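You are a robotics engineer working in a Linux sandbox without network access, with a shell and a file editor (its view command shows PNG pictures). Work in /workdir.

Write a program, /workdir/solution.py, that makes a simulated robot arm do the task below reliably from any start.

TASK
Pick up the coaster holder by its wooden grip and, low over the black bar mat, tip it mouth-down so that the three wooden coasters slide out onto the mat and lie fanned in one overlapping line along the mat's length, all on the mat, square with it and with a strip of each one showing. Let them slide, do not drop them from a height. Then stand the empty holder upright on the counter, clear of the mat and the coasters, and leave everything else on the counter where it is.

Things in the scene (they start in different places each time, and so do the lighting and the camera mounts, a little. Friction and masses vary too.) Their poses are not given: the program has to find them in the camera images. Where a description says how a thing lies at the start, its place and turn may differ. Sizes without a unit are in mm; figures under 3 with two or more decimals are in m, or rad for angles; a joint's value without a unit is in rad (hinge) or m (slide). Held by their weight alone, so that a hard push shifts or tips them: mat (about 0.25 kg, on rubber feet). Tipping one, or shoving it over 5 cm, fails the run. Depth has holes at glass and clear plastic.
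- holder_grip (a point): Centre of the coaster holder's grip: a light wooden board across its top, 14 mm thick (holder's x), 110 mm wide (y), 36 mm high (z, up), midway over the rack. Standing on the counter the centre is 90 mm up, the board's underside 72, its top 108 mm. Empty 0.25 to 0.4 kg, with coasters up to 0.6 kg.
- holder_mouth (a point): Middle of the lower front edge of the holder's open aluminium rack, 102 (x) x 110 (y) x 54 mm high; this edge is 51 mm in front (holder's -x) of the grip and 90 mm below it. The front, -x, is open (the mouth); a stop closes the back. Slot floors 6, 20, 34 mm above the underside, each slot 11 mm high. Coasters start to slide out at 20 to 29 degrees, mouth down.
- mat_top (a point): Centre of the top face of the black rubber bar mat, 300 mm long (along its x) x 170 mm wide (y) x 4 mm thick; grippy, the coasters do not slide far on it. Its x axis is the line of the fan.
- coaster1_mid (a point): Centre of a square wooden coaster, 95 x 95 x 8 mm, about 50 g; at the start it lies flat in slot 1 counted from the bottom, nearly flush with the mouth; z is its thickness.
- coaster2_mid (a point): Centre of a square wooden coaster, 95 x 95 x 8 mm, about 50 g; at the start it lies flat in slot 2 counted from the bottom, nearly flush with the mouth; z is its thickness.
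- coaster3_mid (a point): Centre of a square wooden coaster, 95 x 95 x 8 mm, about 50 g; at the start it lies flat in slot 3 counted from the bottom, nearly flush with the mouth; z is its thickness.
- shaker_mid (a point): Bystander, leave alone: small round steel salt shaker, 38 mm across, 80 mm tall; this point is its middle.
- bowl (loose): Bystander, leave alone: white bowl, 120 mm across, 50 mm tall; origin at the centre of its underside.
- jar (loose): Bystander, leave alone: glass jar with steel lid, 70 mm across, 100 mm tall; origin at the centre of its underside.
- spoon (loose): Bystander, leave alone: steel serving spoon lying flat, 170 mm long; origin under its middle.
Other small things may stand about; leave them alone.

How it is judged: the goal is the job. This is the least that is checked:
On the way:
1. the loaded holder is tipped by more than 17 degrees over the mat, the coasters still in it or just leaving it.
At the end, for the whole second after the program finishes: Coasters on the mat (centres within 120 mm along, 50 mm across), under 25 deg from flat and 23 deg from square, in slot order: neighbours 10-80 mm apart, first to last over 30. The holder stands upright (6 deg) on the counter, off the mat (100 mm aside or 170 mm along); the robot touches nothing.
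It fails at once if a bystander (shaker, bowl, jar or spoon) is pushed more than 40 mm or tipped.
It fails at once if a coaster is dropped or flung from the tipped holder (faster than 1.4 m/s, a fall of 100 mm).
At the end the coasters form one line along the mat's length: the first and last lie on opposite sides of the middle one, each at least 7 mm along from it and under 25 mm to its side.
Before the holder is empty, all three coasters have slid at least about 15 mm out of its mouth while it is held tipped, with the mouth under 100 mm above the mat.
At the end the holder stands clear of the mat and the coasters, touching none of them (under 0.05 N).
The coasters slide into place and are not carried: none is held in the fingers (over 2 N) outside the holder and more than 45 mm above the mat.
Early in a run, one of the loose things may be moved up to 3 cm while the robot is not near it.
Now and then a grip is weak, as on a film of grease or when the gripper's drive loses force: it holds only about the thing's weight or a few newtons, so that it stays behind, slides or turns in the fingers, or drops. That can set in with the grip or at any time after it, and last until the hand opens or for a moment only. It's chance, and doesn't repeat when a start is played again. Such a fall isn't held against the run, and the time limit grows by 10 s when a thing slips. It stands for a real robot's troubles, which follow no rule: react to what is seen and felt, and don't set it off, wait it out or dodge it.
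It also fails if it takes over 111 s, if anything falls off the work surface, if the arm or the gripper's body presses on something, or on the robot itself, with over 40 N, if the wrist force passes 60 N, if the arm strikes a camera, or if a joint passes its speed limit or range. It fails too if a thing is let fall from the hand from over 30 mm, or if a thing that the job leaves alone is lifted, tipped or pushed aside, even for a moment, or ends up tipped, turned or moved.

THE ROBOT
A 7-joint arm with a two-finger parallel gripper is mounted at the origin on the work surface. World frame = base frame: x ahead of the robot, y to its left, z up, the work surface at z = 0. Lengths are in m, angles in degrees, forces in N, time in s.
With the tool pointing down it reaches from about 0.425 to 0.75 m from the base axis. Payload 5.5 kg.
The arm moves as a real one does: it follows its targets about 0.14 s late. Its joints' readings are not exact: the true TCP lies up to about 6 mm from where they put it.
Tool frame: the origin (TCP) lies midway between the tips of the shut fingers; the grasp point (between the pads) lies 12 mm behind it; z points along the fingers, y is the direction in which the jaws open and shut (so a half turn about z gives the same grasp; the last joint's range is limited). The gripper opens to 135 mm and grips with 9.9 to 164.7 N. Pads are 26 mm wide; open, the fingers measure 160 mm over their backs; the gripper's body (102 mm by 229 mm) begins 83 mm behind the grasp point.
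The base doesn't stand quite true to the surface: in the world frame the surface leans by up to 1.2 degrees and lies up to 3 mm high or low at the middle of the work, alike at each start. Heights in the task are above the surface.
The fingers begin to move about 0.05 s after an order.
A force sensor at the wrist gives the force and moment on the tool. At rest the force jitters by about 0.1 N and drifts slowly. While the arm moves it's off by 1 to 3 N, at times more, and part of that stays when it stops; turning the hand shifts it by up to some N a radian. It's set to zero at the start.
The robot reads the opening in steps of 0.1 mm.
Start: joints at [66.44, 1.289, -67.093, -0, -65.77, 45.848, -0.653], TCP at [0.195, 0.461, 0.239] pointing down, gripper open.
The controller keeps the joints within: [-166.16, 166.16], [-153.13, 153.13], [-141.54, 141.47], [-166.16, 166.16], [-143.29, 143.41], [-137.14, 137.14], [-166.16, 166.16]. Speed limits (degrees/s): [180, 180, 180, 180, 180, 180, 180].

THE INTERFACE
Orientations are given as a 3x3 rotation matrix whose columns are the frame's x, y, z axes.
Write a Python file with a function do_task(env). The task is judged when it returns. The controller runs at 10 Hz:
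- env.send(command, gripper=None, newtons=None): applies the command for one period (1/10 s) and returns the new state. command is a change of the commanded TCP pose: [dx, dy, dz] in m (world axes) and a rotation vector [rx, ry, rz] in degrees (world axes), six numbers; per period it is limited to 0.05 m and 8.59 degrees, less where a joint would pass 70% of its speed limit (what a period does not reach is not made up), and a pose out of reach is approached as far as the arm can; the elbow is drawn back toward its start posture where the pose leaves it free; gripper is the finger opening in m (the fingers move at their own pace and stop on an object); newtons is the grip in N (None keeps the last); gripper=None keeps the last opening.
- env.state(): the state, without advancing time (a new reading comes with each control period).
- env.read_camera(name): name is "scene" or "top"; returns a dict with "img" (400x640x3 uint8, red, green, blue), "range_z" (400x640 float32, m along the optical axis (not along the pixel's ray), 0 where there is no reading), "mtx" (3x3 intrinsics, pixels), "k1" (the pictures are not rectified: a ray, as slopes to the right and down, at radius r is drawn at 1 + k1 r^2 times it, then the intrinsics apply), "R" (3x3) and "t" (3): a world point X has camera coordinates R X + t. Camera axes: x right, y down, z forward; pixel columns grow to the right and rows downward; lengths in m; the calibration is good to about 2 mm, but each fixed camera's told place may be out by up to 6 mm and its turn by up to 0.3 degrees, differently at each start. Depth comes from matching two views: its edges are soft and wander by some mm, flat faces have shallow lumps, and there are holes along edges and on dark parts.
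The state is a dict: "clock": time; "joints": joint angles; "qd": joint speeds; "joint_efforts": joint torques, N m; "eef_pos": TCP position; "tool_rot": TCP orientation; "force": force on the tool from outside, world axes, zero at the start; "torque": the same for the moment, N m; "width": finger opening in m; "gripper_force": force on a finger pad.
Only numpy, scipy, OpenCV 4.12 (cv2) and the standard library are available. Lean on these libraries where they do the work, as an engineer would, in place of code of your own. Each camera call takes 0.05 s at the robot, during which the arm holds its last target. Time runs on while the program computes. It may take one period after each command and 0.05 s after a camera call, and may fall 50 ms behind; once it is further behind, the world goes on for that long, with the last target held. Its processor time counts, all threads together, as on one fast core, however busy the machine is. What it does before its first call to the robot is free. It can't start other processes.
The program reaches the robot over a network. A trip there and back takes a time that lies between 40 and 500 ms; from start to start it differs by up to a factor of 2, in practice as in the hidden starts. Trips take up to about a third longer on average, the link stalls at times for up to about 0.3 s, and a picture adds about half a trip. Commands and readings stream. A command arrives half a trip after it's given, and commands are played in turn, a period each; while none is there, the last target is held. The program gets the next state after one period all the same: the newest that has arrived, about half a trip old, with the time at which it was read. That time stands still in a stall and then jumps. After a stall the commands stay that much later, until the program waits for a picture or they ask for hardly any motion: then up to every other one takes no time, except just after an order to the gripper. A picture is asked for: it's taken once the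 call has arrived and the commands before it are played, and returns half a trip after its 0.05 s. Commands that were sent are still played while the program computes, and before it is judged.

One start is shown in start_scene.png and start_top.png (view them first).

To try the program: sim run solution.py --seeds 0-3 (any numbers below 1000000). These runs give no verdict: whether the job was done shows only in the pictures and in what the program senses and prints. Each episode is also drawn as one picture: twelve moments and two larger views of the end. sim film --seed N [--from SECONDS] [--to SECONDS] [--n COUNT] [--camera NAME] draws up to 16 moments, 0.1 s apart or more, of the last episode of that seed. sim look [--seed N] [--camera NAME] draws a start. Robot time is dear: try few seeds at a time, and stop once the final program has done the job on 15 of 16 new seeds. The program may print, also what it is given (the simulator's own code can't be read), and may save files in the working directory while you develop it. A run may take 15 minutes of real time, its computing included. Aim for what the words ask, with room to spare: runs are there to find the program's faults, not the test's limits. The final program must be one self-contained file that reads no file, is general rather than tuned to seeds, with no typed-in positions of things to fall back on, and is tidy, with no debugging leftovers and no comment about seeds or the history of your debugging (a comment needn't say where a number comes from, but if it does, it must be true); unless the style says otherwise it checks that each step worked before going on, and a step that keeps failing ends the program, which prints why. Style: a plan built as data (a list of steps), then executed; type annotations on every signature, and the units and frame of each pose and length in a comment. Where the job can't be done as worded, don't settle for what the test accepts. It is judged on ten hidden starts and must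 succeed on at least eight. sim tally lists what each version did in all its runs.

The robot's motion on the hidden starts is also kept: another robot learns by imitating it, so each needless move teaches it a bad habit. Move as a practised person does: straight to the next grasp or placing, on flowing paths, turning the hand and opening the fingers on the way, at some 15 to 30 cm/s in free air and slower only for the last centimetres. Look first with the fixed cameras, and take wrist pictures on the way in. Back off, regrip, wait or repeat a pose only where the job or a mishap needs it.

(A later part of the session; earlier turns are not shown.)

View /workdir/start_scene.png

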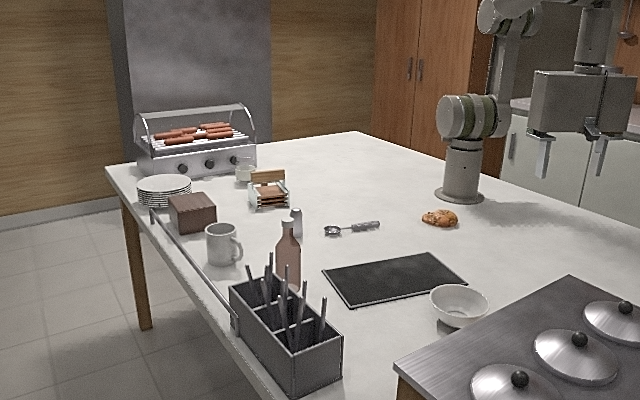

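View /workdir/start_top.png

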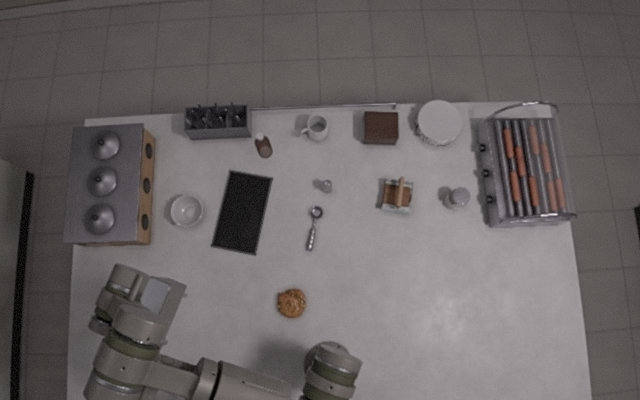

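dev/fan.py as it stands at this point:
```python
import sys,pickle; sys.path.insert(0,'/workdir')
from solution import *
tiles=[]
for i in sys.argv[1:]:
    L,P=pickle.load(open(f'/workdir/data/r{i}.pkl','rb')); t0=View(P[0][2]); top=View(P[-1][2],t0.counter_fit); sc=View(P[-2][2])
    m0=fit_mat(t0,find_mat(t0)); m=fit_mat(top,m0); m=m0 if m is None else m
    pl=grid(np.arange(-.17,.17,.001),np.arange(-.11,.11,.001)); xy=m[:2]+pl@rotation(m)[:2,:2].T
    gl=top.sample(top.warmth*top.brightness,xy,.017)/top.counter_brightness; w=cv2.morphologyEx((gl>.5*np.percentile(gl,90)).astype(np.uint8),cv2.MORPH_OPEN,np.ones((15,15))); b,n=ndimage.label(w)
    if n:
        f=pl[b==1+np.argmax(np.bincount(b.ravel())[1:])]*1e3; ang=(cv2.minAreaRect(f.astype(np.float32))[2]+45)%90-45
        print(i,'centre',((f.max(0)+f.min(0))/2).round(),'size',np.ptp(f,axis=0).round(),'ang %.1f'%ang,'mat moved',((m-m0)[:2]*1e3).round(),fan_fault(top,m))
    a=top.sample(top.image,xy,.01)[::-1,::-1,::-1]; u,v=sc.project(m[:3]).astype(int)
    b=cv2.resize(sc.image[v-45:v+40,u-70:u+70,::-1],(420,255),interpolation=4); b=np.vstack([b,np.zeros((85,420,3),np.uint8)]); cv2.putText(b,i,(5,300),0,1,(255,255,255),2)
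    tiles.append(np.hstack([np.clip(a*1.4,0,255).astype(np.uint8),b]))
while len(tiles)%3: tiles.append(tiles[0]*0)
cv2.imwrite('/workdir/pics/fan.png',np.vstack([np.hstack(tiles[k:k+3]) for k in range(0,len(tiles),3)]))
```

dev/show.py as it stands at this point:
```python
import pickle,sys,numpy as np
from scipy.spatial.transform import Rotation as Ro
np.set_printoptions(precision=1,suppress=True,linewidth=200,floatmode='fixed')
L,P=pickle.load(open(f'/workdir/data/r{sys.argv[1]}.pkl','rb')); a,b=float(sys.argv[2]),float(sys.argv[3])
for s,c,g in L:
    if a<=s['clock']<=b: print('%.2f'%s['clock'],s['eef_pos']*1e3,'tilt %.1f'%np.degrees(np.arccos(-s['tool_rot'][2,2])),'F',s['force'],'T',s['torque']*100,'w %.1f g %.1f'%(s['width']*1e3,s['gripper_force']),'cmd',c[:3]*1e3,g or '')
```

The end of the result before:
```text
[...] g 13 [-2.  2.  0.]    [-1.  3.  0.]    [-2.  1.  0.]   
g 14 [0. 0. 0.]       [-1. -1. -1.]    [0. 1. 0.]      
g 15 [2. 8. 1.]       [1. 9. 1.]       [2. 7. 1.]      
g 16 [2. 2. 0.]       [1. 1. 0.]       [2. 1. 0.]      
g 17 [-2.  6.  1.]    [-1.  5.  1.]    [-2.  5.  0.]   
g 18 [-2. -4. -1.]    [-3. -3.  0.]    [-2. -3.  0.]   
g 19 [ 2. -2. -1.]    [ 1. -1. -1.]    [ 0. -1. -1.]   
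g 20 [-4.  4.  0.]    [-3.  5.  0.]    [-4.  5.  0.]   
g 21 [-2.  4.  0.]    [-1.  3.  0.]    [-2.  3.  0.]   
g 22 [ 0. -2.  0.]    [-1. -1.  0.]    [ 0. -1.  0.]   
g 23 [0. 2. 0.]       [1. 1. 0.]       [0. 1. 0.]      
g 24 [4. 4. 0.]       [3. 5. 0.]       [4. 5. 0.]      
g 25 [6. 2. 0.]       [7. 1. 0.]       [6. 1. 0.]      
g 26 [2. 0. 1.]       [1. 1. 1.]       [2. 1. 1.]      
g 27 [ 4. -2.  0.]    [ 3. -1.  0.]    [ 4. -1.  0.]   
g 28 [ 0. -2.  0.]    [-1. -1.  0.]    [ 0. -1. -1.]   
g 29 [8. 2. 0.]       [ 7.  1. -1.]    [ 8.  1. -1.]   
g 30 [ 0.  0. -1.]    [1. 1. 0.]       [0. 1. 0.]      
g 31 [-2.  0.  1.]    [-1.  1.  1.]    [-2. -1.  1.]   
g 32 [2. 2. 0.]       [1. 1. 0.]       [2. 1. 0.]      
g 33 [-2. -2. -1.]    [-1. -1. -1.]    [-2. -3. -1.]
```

```bash
cd /workdir; f(){ (cat solution.py dev/wrap.py dev/hook.py; echo "_FAULT=$2"; echo "$3") > dev/fault.py; echo "== $2"; sim run dev/fault.py --seeds $1 | grep -v '^1 run'; }; f 22 "('tip',30,35)"; python3 dev/fan.py 18 19 20; sed -n '/^class Job/,$p' solution.py; awk 'length>105' solution.py
```

View /workdir/pics/fan.png

```text
== ('tip',30,35)
seed 22: ran (30.86 s, 0.23 s of it while the program computed)
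  peaks (forces smoothed over 0.04 s; joint_speed as a share of its limit): {'wrist_N': 27.48, 'joint_speed': 0.44}
  printed:
      aim [-0.2 -0.2  0.   0.3  0.   0. ] qd 3.6 z -0.1 votes 367 prior 377
      inspect [-2.3 -3.4  0.   0.   0.  -0.7] qd 0.8 z 38.7 votes 176 prior 372
    'tip' failed: the grip gave way. Recovering.
      relocate [ -9.7 -15.4   0.    3.5   0.    0. ] qd 1.0 z 5.7 votes 119 prior 274
    'tip' failed: the hand met something. Recovering.
      relocate [-12.7 -21.1   0.    1.7   0.    0. ] qd 0.9 z 7.2 votes 119 prior 274
      check holder [-2.8 -6.7  0.   1.8  0.   0. ] qd 0.3 z -0.0 votes 74 prior 274
    Done: the fan is laid and the holder stands.
    log 20 | survey 0.8, approach 3.0, aim 3.3, grasp 4.7, carry 7.2, inspect 7.9, tip 11.1, put down 11.9, release 12.8, relocate 13.2, approach 14.0, grasp 15.4, tip 15.8, put down 17.6, release 18.8, relocate 19.2, approach 19.7, grasp 21.1, tip 22.9, bring back 25.7, check fan 26.1, settle 27.1, release 28.4, check holder 28.8
     shift 0.0 turn 0 room 62 [ 516.  -229.9    4.     4.6    0.     0. ]
seed 22 drawn, picture: /workdir/pics/film_57_22.png
18 centre [-26.   2.] size [174. 102.] ang 1.9 mat moved [ 16. -14.] None
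19 centre [-9. -5.] size [172. 102.] ang 0.0 mat moved [ -8. -28.] None
20 centre [15.  5.] size [149. 101.] ang 1.1 mat moved [ 20. -12.] None
class Job:
    """What is known of the scene, and the actions that the plan is made of."""

    arm: Arm
    holder: Array       # pose where it was last seen standing, or last known in the hand
    home: Array         # pose where it was first picked up
    mat: Array          # pose of the mat's top
    obstacles: Array    # m, counter frame
    scene_bias: Array   # pose as the scene camera sees it, less the estimate from both cameras
    votes: float        # for the mouth being on the side that `holder` and `hold` say
    backdrop: View      # from the scene camera, with nothing over the mat
    hold: Hold
    grasp_yaw: float    # rad, of the hand, counter frame
    pour: Pour
    miss: Array         # pose of the holder as seen over the mat, less what the arm's readings say
    hanging: float      # N, upward force on the tool with the holder hanging free

    def __init__(self, env: Any) -> None:
        self.env = env
        self.counter_fits: dict[str, Array] = {}
        self.site: Array | None = None      # where the tipping began, once it has
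        self.loaded = True                  # the coasters are not all out yet
        self.slid = False                   # it had slid in the fingers when last inspected
        self.parked = False                 # the empty holder stands clear of the mat
        self.fault: str | None = None       # what is wrong with the finished fan

    def look(self, camera: str) -> View:
        """Take a picture."""
        view = View(self.env.read_camera(camera), self.counter_fits.get(camera))
        self.counter_fits[camera] = view.counter_fit
        return view

    def plan_pour(self, hand_yaw: float, hold: Hold) -> Pour | None:
        """The best pour for a hold, from this hand yaw (rad)."""
        return choose_pour(hand_yaw, hold, self.mat, self.obstacles, self.arm.plane, self.arm.rest)

    def update_mat(self, top: View) -> None:
        """Follow the mat, which may have been moved, in a view from the top camera."""
        mat = fit_mat(top, upright(self.mat - self.scene_bias, MAT_TOP, self.mat[3]))
        if mat is not None:
            self.mat = mat + self.scene_bias

    def mat_gap(self, holder: Array) -> float:
        """Distance (m) from the mat's outline to the middle of a holder pose; 0 over the mat."""
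        local = ((holder[:3] - self.mat[:3]) @ rotation(self.mat))[:2]
        return float(np.linalg.norm(np.maximum(abs(local) - MAT_SIZE / 2, 0)))

    def mouth_is_opposite(self, votes: float) -> bool:
        """Weigh in new votes; return whether the mouth is on the other side after all."""
        total = self.votes + votes
        self.votes = abs(total) / 2
        return total < 0

    def turn_hold_round(self) -> None:
        """Exchange mouth and back in the hold."""
        self.hold = Hold(self.hold.origin, self.hold.axes * [-1, -1, 1])

    def track_holder(self) -> None:
        """Note where the holder is while the fingers have it."""
        if self.arm.has_board():
            self.holder = self.hold.holder(self.arm.measured())

    def touches(self) -> bool:
        """Whether something bears the holder."""
        return self.arm.state["force"][2] > self.hanging + TOUCH_FORCE

    def lower(self, holder: Array) -> None:
        """Bring the holder down from above to a standing pose, or until it touches."""
        arm = self.arm
        goal = self.hold.hand(holder, arm.hand[3])
        self.hanging = float(np.median(arm.lifts))
        arm.fingers(0.0, LIGHT_GRIP)
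        arm.follow([Leg(raised(goal, 0.008), NEAR_SPEED, TIP_RATE), Leg(goal, FINE_SPEED)],
                   self.track_holder, arm.watch_board,
                   until=lambda: self.touches() and arm.lifts[-1] > self.hanging + 2 * TOUCH_FORCE)

    def survey(self) -> None:
        """Find the counter, the mat, the holder and everything else with both cameras."""
        top, scene = self.look("top"), self.look("scene")
        self.arm = Arm(self.env, Plane.of((top.counter_fit + scene.counter_fit) / 2))
        mat = fit_mat(top, find_mat(top))
        if mat is None:
            raise Mishap("the mat's outline is not clear")
        above = sight_holder(top, find_holder(top), True, 0.015)
        try:
            aside = sight_holder(scene, above.pose, True, 0.04)
        except Mishap:      # hidden from that side
            aside = Sighting(above.pose, above.ranged, 0.0)
        self.scene_bias = np.pad(aside.pose[:2] - above.pose[:2], (0, 4)) / 2
        if np.linalg.norm(self.scene_bias) > 0.012:
            raise Mishap("the cameras disagree on where the holder is")
        self.mat = mat + self.scene_bias
        self.obstacles = find_obstacles(top, above.pose, mat) + self.scene_bias[:3]
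        holder, votes = (above.pose + aside.pose) / 2, aside.votes + above.votes / 2
        self.holder = self.home = holder if votes > 0 else turned_round(holder)
        self.votes = abs(votes)

    def approach(self) -> None:
        """Fly to above the grip, with the hand turned the way that suits the pour."""
        arm, options = self.arm, []
        neutral = np.arctan2(self.holder[1], self.holder[0]) + np.pi / 2   # hand yaw at joint 7 = 0
        for yaw in nearest_angle(self.holder[3], neutral, np.pi) + np.array([0, -np.pi, np.pi]):
            if abs(yaw - neutral) > JOINT_HIGH[6] - 8 * DEG:
                continue
            turning = 0.5 * abs(yaw - arm.hand[3])
            if self.site is not None:
                options.append((turning, yaw))
            elif (pour := self.plan_pour(yaw, Hold.nominal(yaw, self.holder[3]))) is not None:
                options.append((turning + pour.cost, yaw))
        if not options:
            raise Hopeless("there is no room or reach to tip the holder over the mat")
        self.grasp_yaw = min(options)[1]
        hover = upright(self.holder, self.holder[2] + HOVER_HEIGHT, self.grasp_yaw)
        arm.fingers(OPENING)
        arm.follow(travel(arm.hand, hover, self.obstacles, 0.0, 0.0), arm.watch_force)

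    def aim(self) -> None:
        """Look again from close by, since the holder may have been moved."""
        self.backdrop = self.look("scene")
        seen = sight_holder(self.backdrop, self.holder + self.scene_bias, True, 0.05)
        self.holder = self.home = seen.pose - self.scene_bias
        if self.mouth_is_opposite(seen.votes):
            self.holder = turned_round(self.holder)

    def grasp(self) -> None:
        """Come down astride the board and shut the fingers on it."""
        arm = self.arm
        yaw = nearest_angle(self.holder[3], self.grasp_yaw, np.pi)
        self.hold = Hold.nominal(yaw, self.holder[3])
        goal = self.hold.hand(self.holder, yaw)
        arm.follow([Leg(raised(goal, 0.05), NEAR_SPEED), Leg(goal, NEAR_SPEED)], arm.watch_force,
                   flow_on=True)
        arm.pause(2)
        arm.fingers(0.0, GRIP)
        arm.pause(3)
        if self.site is None:
            self.update_mat(self.look("top"))       # while the fingers shut
        if not arm.wait(arm.grips_firmly, 1.5):
            raise Mishap("the fingers did not get a firm hold of the board")

    def carry(self) -> None:
        """Lift the holder and bring it, turning, to just above the mat."""
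        arm = self.arm
        pour = self.plan_pour(arm.hand[3], self.hold)
        if pour is None:
            raise Mishap("the holder cannot be tipped in this hold")
        self.pour = pour
        goal = self.hold.hand(tipped(pour.site(self.mat), 0.0, CHECK_HEIGHT, 0.0), pour.hand_yaw)
        arm.fingers(0.0, GRIP)
        arm.follow(travel(arm.hand, goal, self.obstacles, GRASP_HEIGHT, GRASP_HEIGHT + 0.05),
                   self.track_holder, arm.watch_board, arm.watch_force)

    def inspect(self) -> None:
        """See how the holder hangs in the fingers, and where the mat lies under it."""
        self.arm.pause(3)       # for the arm to catch up with its target
        view = self.look("scene")
        self.arm.watch_grip()
        self.track_holder()
        expected = self.holder + self.scene_bias
        try:
            seen = sight_holder(view, expected, True, 0.035, self.backdrop)
        except Mishap:      # hidden, but the fingers have it: go by the arm's readings
            seen = Sighting(expected, expected, 0.0)
        error = seen.ranged - expected
        # The same sight after a fresh grasp is the camera's error, not another slip.
        self.slid = not self.slid and (error[2] < -SLIP_SAG or abs(error[5]) > SLIP_ROLL)
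        if self.slid:
            raise Mishap("the holder has slid in the fingers")
        mat = fit_mat(view, upright(self.mat + self.scene_bias, MAT_TOP, self.mat[3]))
        moved = mat is not None and np.linalg.norm((mat - self.scene_bias - self.mat)[:2]) > 0.012
        if moved:
            self.mat = mat - self.scene_bias
        if self.mouth_is_opposite(seen.votes):
            self.turn_hold_round()
            self.carry()
            error[:2] = 0.0
        elif moved:
            pour = self.plan_pour(self.arm.hand[3], self.hold)
            if pour is not None and pour.turn == self.pour.turn:
                self.pour = pour
            else:
                self.carry()
        self.miss = np.clip(error, -MAX_MISS, MAX_MISS)

    def tip(self) -> None:
        """Tip the coasters out and draw the rack off them; after a mishap, go on from where it is."""
        arm, drawn = self.arm, 0.0
        if self.site is None:
            self.site = self.pour.site(self.mat) - self.miss
        else:
            self.site[2] = MAT_TOP
            drawn = (mouth_site(self.holder, 0.0) - self.site)[:2] @ heading(self.site[3]) - 0.012
        arm.follow(pour_legs(self.site, self.hold, arm.hand[3], drawn),
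                   self.track_holder, arm.watch_grip, arm.watch_force, flow_on=True)
        self.loaded = False

    def bring_back(self) -> None:
        """Carry the holder to where it came from and lower it onto the counter."""
        arm = self.arm
        start = arm.course[-1]
        # The rack is nearly square: any quarter turn fits the place it left, if the gripper does.
        yaws = nearest_angle(self.home[3], start[3], np.pi / 2) + np.arange(-2, 3) * np.pi / 2
        half_turn = np.arccos(self.hold.axes[0, 0])     # from the hand's yaw to the holder's
        for yaw in sorted(yaws, key=lambda yaw: abs(yaw - start[3])):
            goal = self.hold.hand(upright(self.home, 0.0, yaw + half_turn), yaw)
            as_it_stood = abs(np.cos(yaw - self.home[3])) > 0.5
            if ((as_it_stood or clearance(goal[None], self.obstacles) > CLEAR_ASIDE)
                    and reachable(goal[None], arm.plane, arm.rest)):
                break
        else:
            raise Hopeless("the holder's place is out of reach")
        legs = travel(start, raised(goal, 0.04), self.obstacles, GRASP_HEIGHT, GRASP_HEIGHT + 0.065)
        arm.follow(legs, self.track_holder, arm.watch_board, arm.watch_force, flow_on=True)
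        self.lower(self.hold.holder(goal))

    def check_fan(self) -> None:
        """Look at the coasters. If none came out, the holder was tipped toward its back."""
        view = self.look("top")
        self.update_mat(view)
        self.fault = fan_fault(view, self.mat - self.scene_bias)
        if self.fault == BARE_MAT:
            self.turn_hold_round()
            self.site, self.loaded, self.parked, self.votes = None, True, False, 500.0
            raise Mishap(self.fault)

    def settle(self) -> None:
        """Feel that the holder is borne, edging down until it is or until it must be."""
        arm = self.arm
        for _ in range(6):      # a weak grip slides down the board and passes on little force
            arm.wait(lambda: self.touches() or arm.arrived(), 1.5)
            arm.watch_board()
            if self.touches():
                return
            arm.follow([Leg(raised(arm.hand, -0.0015), FINE_SPEED)], until=self.touches)

    def release(self) -> None:
        """Open the fingers and rise clear of the board."""
        arm = self.arm
        arm.fingers(OPENING)
        arm.pause(2)
        arm.follow([Leg(raised(arm.hand, max(0.01, HOVER_HEIGHT + MAT_TOP - arm.hand[2])), NEAR_SPEED)])
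        if not arm.wait(lambda: arm.state["width"] > OPENING - 0.01, 1.5):
            raise Mishap("the fingers did not open")

    def put_down(self) -> None:
        """After a mishap, stand the holder down if the fingers still have it."""
        arm = self.arm
        arm.wait(arm.arrived, 0.8)
        if not arm.has_board():
            return
        held = self.hold.holder(arm.hand)
        if self.mat_gap(held) == 0:
            standing = tipped(mouth_site(held, MAT_TOP), 0.0, 0.0, 0.0)
            level = self.hold.hand(raised(standing, 0.018), arm.hand[3])
            arm.fingers(0.0, LIGHT_GRIP)
            arm.follow([Leg(level, NEAR_SPEED, TIP_RATE)], self.track_holder, arm.watch_board,
                       arm.watch_force, flow_on=True)
            self.lower(standing)
        elif held[2] > 0.01:
            self.bring_back()
        else:
            return
        self.settle()

    def relocate(self) -> None:
        """Find where the holder stands now; from above if it is hidden from the side."""
        def sight(view: View) -> Sighting:
            guess = find_holder(view)
            guess[3] = nearest_angle(guess[3], self.holder[3], np.pi)
            return sight_holder(view, guess, self.site is None, 0.025)

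        arm = self.arm
        try:
            seen, bias = sight(self.look("scene")), self.scene_bias
        except Mishap:
            azimuth = np.arctan2(self.holder[1], self.holder[0])
            swing = -np.copysign(45 * DEG, azimuth)
            aside = upright(0.5 * heading(azimuth + swing), 0.22, arm.hand[3] + swing)
            arm.follow(travel(arm.hand, aside, self.obstacles, 0.0, 0.0), arm.watch_force)
            seen, bias = sight(self.look("top")), -self.scene_bias
        self.holder = seen.ranged - bias
        surface = MAT_TOP if self.mat_gap(self.holder) == 0 else 0.0
        propped = self.holder[2] > surface + 0.005
        self.holder[2] = min(self.holder[2], 0.02) if propped else surface
        if self.site is None and self.mouth_is_opposite(seen.votes):
            self.holder = turned_round(self.holder)
        nearest = np.linalg.norm(self.obstacles[:, :2] - self.holder[:2], axis=1).min(initial=1.0)
        at_home = np.linalg.norm(self.holder[:2] - self.home[:2]) < 0.02
        in_the_open = not propped and nearest > 0.14 and self.mat_gap(self.holder) > RACK_RADIUS + 0.02
        self.parked = not self.loaded and (at_home or in_the_open)

    def check_holder(self) -> None:
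        """See that the holder stands upright and clear."""
        self.relocate()
        if not self.parked:
            raise Mishap("the holder does not stand clear")


# ---------------------------------------------------------------------------- the plan

@dataclass(frozen=True)
class Step:
    """One action of the plan."""
    action: Callable[[Job], None]
    instead: tuple[str, ...]        # the steps to take in its place when it fails
    unless_parked: bool = False     # pointless once the empty holder stands clear


REFIND = ("release", "relocate", "approach")
REGRASP = ("put down", *REFIND, "grasp")
STEPS = {
    "survey": Step(Job.survey, ("survey",)),
    "approach": Step(Job.approach, REFIND, True),
    "aim": Step(Job.aim, ("relocate", "approach")),
    "grasp": Step(Job.grasp, (*REFIND, "grasp"), True),
    "carry": Step(Job.carry, (*REGRASP, "carry")),
    "inspect": Step(Job.inspect, (*REGRASP, "carry", "inspect")),
    "tip": Step(Job.tip, (*REGRASP, "tip")),
    "bring back": Step(Job.bring_back, (*REGRASP, "bring back"), True),
    "check fan": Step(Job.check_fan, ("carry", "inspect", "tip", "bring back", "check fan")),
    "settle": Step(Job.settle, (*REGRASP, "bring back", "settle"), True),
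    "release": Step(Job.release, ("release",), True),
    "check holder": Step(Job.check_holder, ("relocate", "approach", "grasp", "bring back", "settle",
                                            "release", "check holder"), True),
    "put down": Step(Job.put_down, ("put down",)),
    "relocate": Step(Job.relocate, ("relocate",)),
}
PLAN = ["survey", "approach", "aim", "grasp", "carry", "inspect", "tip", "bring back", "check fan",
        "settle", "release", "check holder"]


def do_task(env: Any) -> None:
    """Run the plan, putting a failed step's remedy in its place."""
    job, ahead, failures = Job(env), list(PLAN), Counter()
    while ahead:
        name = ahead.pop(0)
        step = STEPS[name]
        if step.unless_parked and job.parked:
            continue
        try:
            step.action(job)
        except Hopeless as reason:
            print(f"Giving up at '{name}': {reason}.")
            return
        except Mishap as mishap:
            failures[name] += 1
            if failures[name] >= MAX_FAILURES:
                print(f"Giving up: '{name}' failed {MAX_FAILURES} times, last because {mishap}.")
                return
            print(f"'{name}' failed: {mishap}. Recovering.")
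            if name != "survey":
                job.arm.halt()
            ahead[:0] = step.instead
    print(f"Finished, but {job.fault}." if job.fault else "Done: the fan is laid and the holder stands.")
        places = np.vstack([pose[:2] + shifts[:, None] + outlines @ [heading(yaw), heading(yaw + np.pi / 2)]
                            np.log(crop(view.brightness, *frame) / view.counter_brightness).ravel() / 0.2])
        colours = np.column_stack([member @ fit for member, fit in zip(members, fits)]).astype(np.float32)
                            - picture(sketch.faces(pose - step), colours)).ravel() / 2 for step in steps])
    other, other_misfit, other_sketch = match_holder(view, turned_round(pose), loaded, free, frame, backdrop)
        return np.linalg.norm((self.measured() - self.hand)[:3]) < 0.004 and abs(self.state["qd"]).max() < 0.6
```

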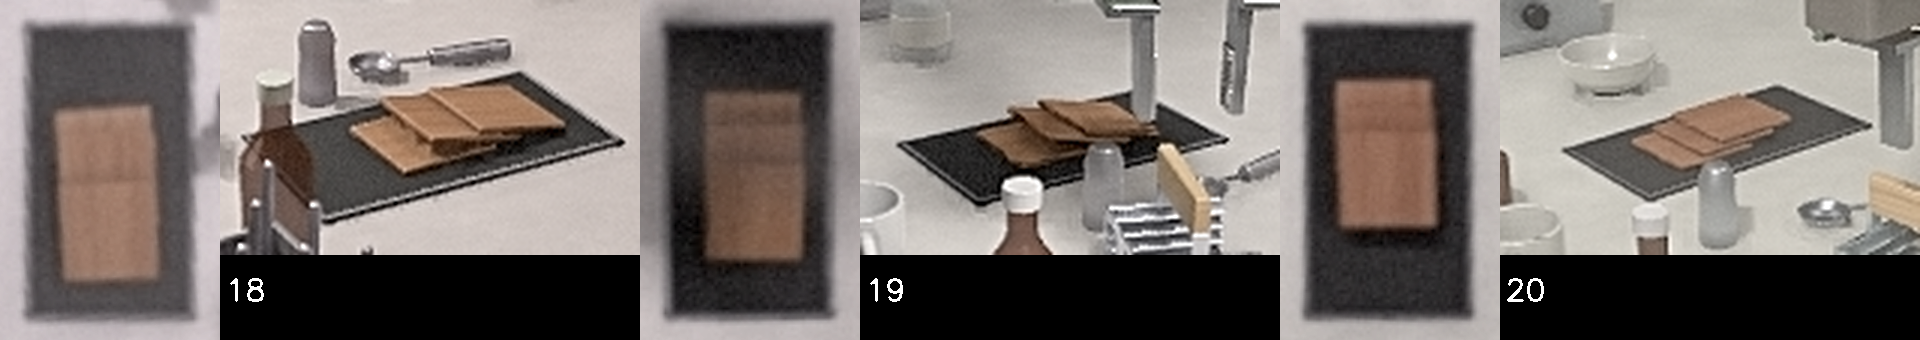

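```bash
cd /workdir; python3 dev/show.py 20 14.6 16.8 | cut -c1-130;  python3 dev/show.py 20 25.2 27.3 | cut -c1-130; python3 - <<'E'
import pickle,numpy as np
for i in range(5,21):
    L,P=pickle.load(open(f'/workdir/data/r{i}.pkl','rb')); k=P[3][1]
    print(i,max(np.linalg.norm(s['force']) for s,_,_ in L[k-3:k+8]).round(1),L[k][0]['force'].round(1))
E
```

```text
14.60 [ 617.7 -217.7  148.6] tilt 1.0 F [0.5 0.1 1.3] T [ 2.4  0.5 -0.7] w 60.0 g 0.0 cmd [ -0.1  -0.2 -12.3] 
14.70 [ 618.5 -218.0  137.6] tilt 1.0 F [ 0.4 -0.3 -0.1] T [ 1.0 -3.1 -0.9] w 60.0 g 0.0 cmd [ -0.1  -0.1 -10.6] 
14.79 [ 618.5 -218.0  126.2] tilt 1.0 F [-0.2 -0.3  0.4] T [ 1.2 -1.9 -0.9] w 60.0 g 0.0 cmd [-0.1 -0.1 -7.9] 
14.86 [ 618.4 -218.0  117.5] tilt 1.0 F [-0.2 -0.6  0.3] T [ 0.8 -2.4 -0.6] w 60.0 g 0.0 cmd [-0.1 -0.1 -4.4] 
14.98 [ 618.3 -218.0  102.5] tilt 1.0 F [ 0.3  0.5 -0.1] T [ 2.9 -2.5  0.2] w 60.0 g 0.0 cmd [-0.0 -0.0 -1.8] 
15.07 [ 618.2 -218.0   93.7] tilt 1.0 F [ 0.1  0.2 -0.3] T [ 3.6 -2.7 -1.0] w 59.2 g 0.0 cmd [0.0 0.0 0.0] 
15.18 [ 618.2 -218.0   86.5] tilt 1.0 F [ 1.0 -0.1 -0.6] T [ 1.9 -3.0  0.0] w 42.9 g 0.0 cmd [0.0 0.0 0.0] 
15.30 [ 618.3 -218.0   82.8] tilt 1.0 F [ 0.3 -0.1 -0.4] T [ 3.3 -2.1 -0.1] w 19.9 g 0.0 cmd [0.0 0.0 0.0] 
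15.36 [ 619.0 -218.3   82.3] tilt 1.0 F [ 1.2 -2.2  1.8] T [-30.3 -22.5   9.6] w 14.0 g 14.9 cmd [0.0 0.0 0.0] 
15.49 [ 619.2 -218.4   82.2] tilt 0.9 F [ 1.6 -1.1  4.4] T [ -7.3 -15.3  15.9] w 14.0 g 15.0 cmd [-0.7  0.1  0.7] 
15.59 [ 619.3 -218.4   82.1] tilt 0.9 F [ 1.4 -1.0  4.9] T [ -3.3 -11.6  17.1] w 14.0 g 15.0 cmd [-1.8  0.2  1.7] 
15.70 [ 619.6 -218.5   81.7] tilt 0.9 F [ 4.6  1.0 15.4] T [ 43.0 -90.4  19.7] w 14.0 g 15.1 cmd [-3.2  0.3  3.0] 
15.79 [ 620.1 -219.2   80.2] tilt 0.9 F [ 6.0  8.4 26.4] T [ 204.4 -123.5   20.0] w 14.1 g 15.0 cmd [-4.3  0.4  4.0] 
15.89 [ 619.5 -220.2   80.2] tilt 1.1 F [ 7.0 10.0 19.4] T [ 246.3 -131.3   14.6] w 14.2 g 15.1 cmd [0.0 0.0 0.0] 
15.98 [ 617.1 -220.5   81.4] tilt 2.2 F [ 6.7  6.9 12.9] T [ 183.4 -131.1    8.4] w 14.1 g 15.0 cmd [0.0 0.0 0.0] 
16.09 [ 612.3 -220.7   83.9] tilt 4.4 F [2.2 1.5 4.0] T [ 52.5 -64.0   5.9] w 14.0 g 14.9 cmd [0.0 0.0 0.0] 
16.18 [ 609.6 -220.8   84.9] tilt 5.4 F [ 0.9 -1.0 -1.5] T [ -8.4 -14.9  -0.8] w 13.9 g 15.0 cmd [0.0 0.0 0.0] 
16.27 [ 607.2 -220.2   85.4] tilt 5.6 F [ 0.3 -1.2 -3.9] T [-10.1  26.2  -1.6] w 13.9 g 15.0 cmd [0.0 0.0 0.0] 
16.38 [ 606.7 -219.1   87.1] tilt 5.8 F [ 0.2 -0.8 -4.1] T [-13.1  39.4   1.0] w 13.9 g 15.0 cmd [0.0 0.0 0.0] 
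16.48 [ 607.4 -218.7   88.6] tilt 6.0 F [-0.2 -0.8 -3.8] T [-10.9  37.4   0.0] w 13.9 g 15.0 cmd [0.0 0.0 0.0] 
16.57 [ 607.7 -218.5   89.5] tilt 6.0 F [-0.0 -0.4 -4.1] T [-14.4  37.5   0.4] w 13.9 g 15.0 cmd [0.0 0.0 0.0] 
16.69 [ 607.8 -218.3   90.1] tilt 6.1 F [ 0.0 -0.5 -4.3] T [-12.7  37.7  -0.4] w 13.9 g 15.0 cmd [0.7 0.1 0.6] 
16.77 [ 607.8 -218.2   90.3] tilt 6.1 F [ 0.1 -0.5 -4.1] T [-9.4 36.2 -0.4] w 13.9 g 15.0 cmd [1.7 0.1 1.5] 
25.27 [572.4 159.0 133.5] tilt 0.5 F [ 0.6 -0.6 -3.1] T [15.0  4.1 -1.1] w 14.0 g 10.0 cmd [-0.1 -0.1 -8.1] 
25.36 [570.7 168.9 119.6] tilt 0.6 F [ 0.3  1.1 -2.8] T [16.0 -1.1 -0.5] w 14.0 g 10.0 cmd [-0.1 -0.1 -5.4] 
25.47 [568.6 176.3 103.5] tilt 0.9 F [-0.1  1.6 -2.9] T [11.5  1.2 -1.2] w 14.0 g 10.0 cmd [-0.0 -0.0 -3.0] 
25.57 [567.8 178.8  91.9] tilt 1.0 F [ 0.4  0.6 -3.7] T [ 5.6 -0.9 -0.7] w 14.0 g 10.0 cmd [-0.0 -0.0 -1.2] 
25.68 [567.7 179.4  83.0] tilt 1.0 F [-0.0 -0.4 -4.7] T [ 2.8 -2.5 -1.3] w 14.0 g 10.0 cmd [-0.0 -0.0 -0.5] 
26.16 [567.9 179.5  72.8] tilt 1.0 F [ 0.3 -0.3 -3.0] T [ 0.5 -3.1 -0.9] w 14.0 g 10.0 cmd [-0.0 -0.0 -0.2] 
26.23 [567.9 179.5  72.8] tilt 1.0 F [ 0.3 -0.4 -3.1] T [-0.5 -2.3  0.2] w 14.0 g 10.0 cmd [-0.0 -0.0 -0.3] 
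26.34 [567.9 179.5  72.7] tilt 1.0 F [ 0.4 -0.3 -3.2] T [ 0.3 -1.6 -0.4] w 14.0 g 10.0 cmd [-0.0 -0.0 -0.4] 
26.45 [567.8 179.6  72.5] tilt 1.0 F [ 0.5 -0.6 -3.3] T [ 0.2 -1.4 -0.5] w 14.0 g 10.0 cmd [-0.0 -0.0 -0.3] 
26.55 [567.7 179.9  72.2] tilt 1.0 F [ 0.3 -0.4 -3.3] T [ 0.7 -2.0 -0.8] w 14.0 g 10.0 cmd [-0.0 -0.0 -0.2] 
26.64 [567.7 179.9  71.8] tilt 1.0 F [ 0.5 -0.5 -3.1] T [ 1.0 -1.2 -0.2] w 14.0 g 10.0 cmd [-0.0 -0.0 -0.2] 
26.73 [567.7 179.9  71.5] tilt 1.0 F [ 0.5 -0.5 -3.2] T [ 0.2 -2.0 -0.6] w 14.0 g 10.0 cmd [-0.0 -0.0 -0.3] 
26.85 [567.7 180.0  71.2] tilt 1.0 F [ 0.4 -0.2 -2.4] T [ 2.1 -1.4 -1.5] w 14.0 g 10.0 cmd [-0.0 -0.0 -0.4] 
26.95 [567.8 180.0  71.1] tilt 1.0 F [ 0.3  0.1 -1.4] T [ 6.7  3.6 -2.7] w 14.0 g 10.0 cmd [-0.0 -0.0 -0.3] 
27.02 [567.9 180.0  71.0] tilt 1.0 F [0.3 0.4 0.0] T [ 9.9  5.6 -1.7] w 14.0 g 10.0 cmd [-0.0 -0.0 -0.2] 
27.14 [568.0 180.1  70.8] tilt 1.0 F [-0.1  1.1  2.9] T [15.7 16.8 -1.8] w 14.0 g 10.0 cmd [-0.0 -0.0 -0.2] 
27.25 [568.0 180.1  70.7] tilt 1.0 F [-1.0  1.0  8.6] T [12.4 44.2 -4.9] w 14.0 g 10.0 cmd [0.0 0.0 0.0] 0.06
5 12.1 [-4.7 -0.5 11.1]
6 13.2 [-2.9  1.5 12.8]
7 14.7 [-4.6  0.1 13.9]
8 11.6 [-4.6  3.4 10.1]
9 9.0 [-2.2 -0.5  8.7]
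10 13.1 [-2.9 -2.4 12.5]
11 12.0 [-4.6 -0.4 11. ]
12 11.6 [-4.5  3.2 10.1]
13 9.1 [-2.2 -0.6  8.8]
14 14.8 [-4.6  0.2 14. ]
15 16.6 [-5.4 -0.8 15.6]
16 10.9 [-3.3 -0.7 10.4]
17 16.0 [-5.2  1.9 14.9]
18 11.6 [-2.1  0.7 11.2]
19 10.7 [-2.5  1.8 10.2]
20 11.8 [-3.5  3.8 10.6]
```

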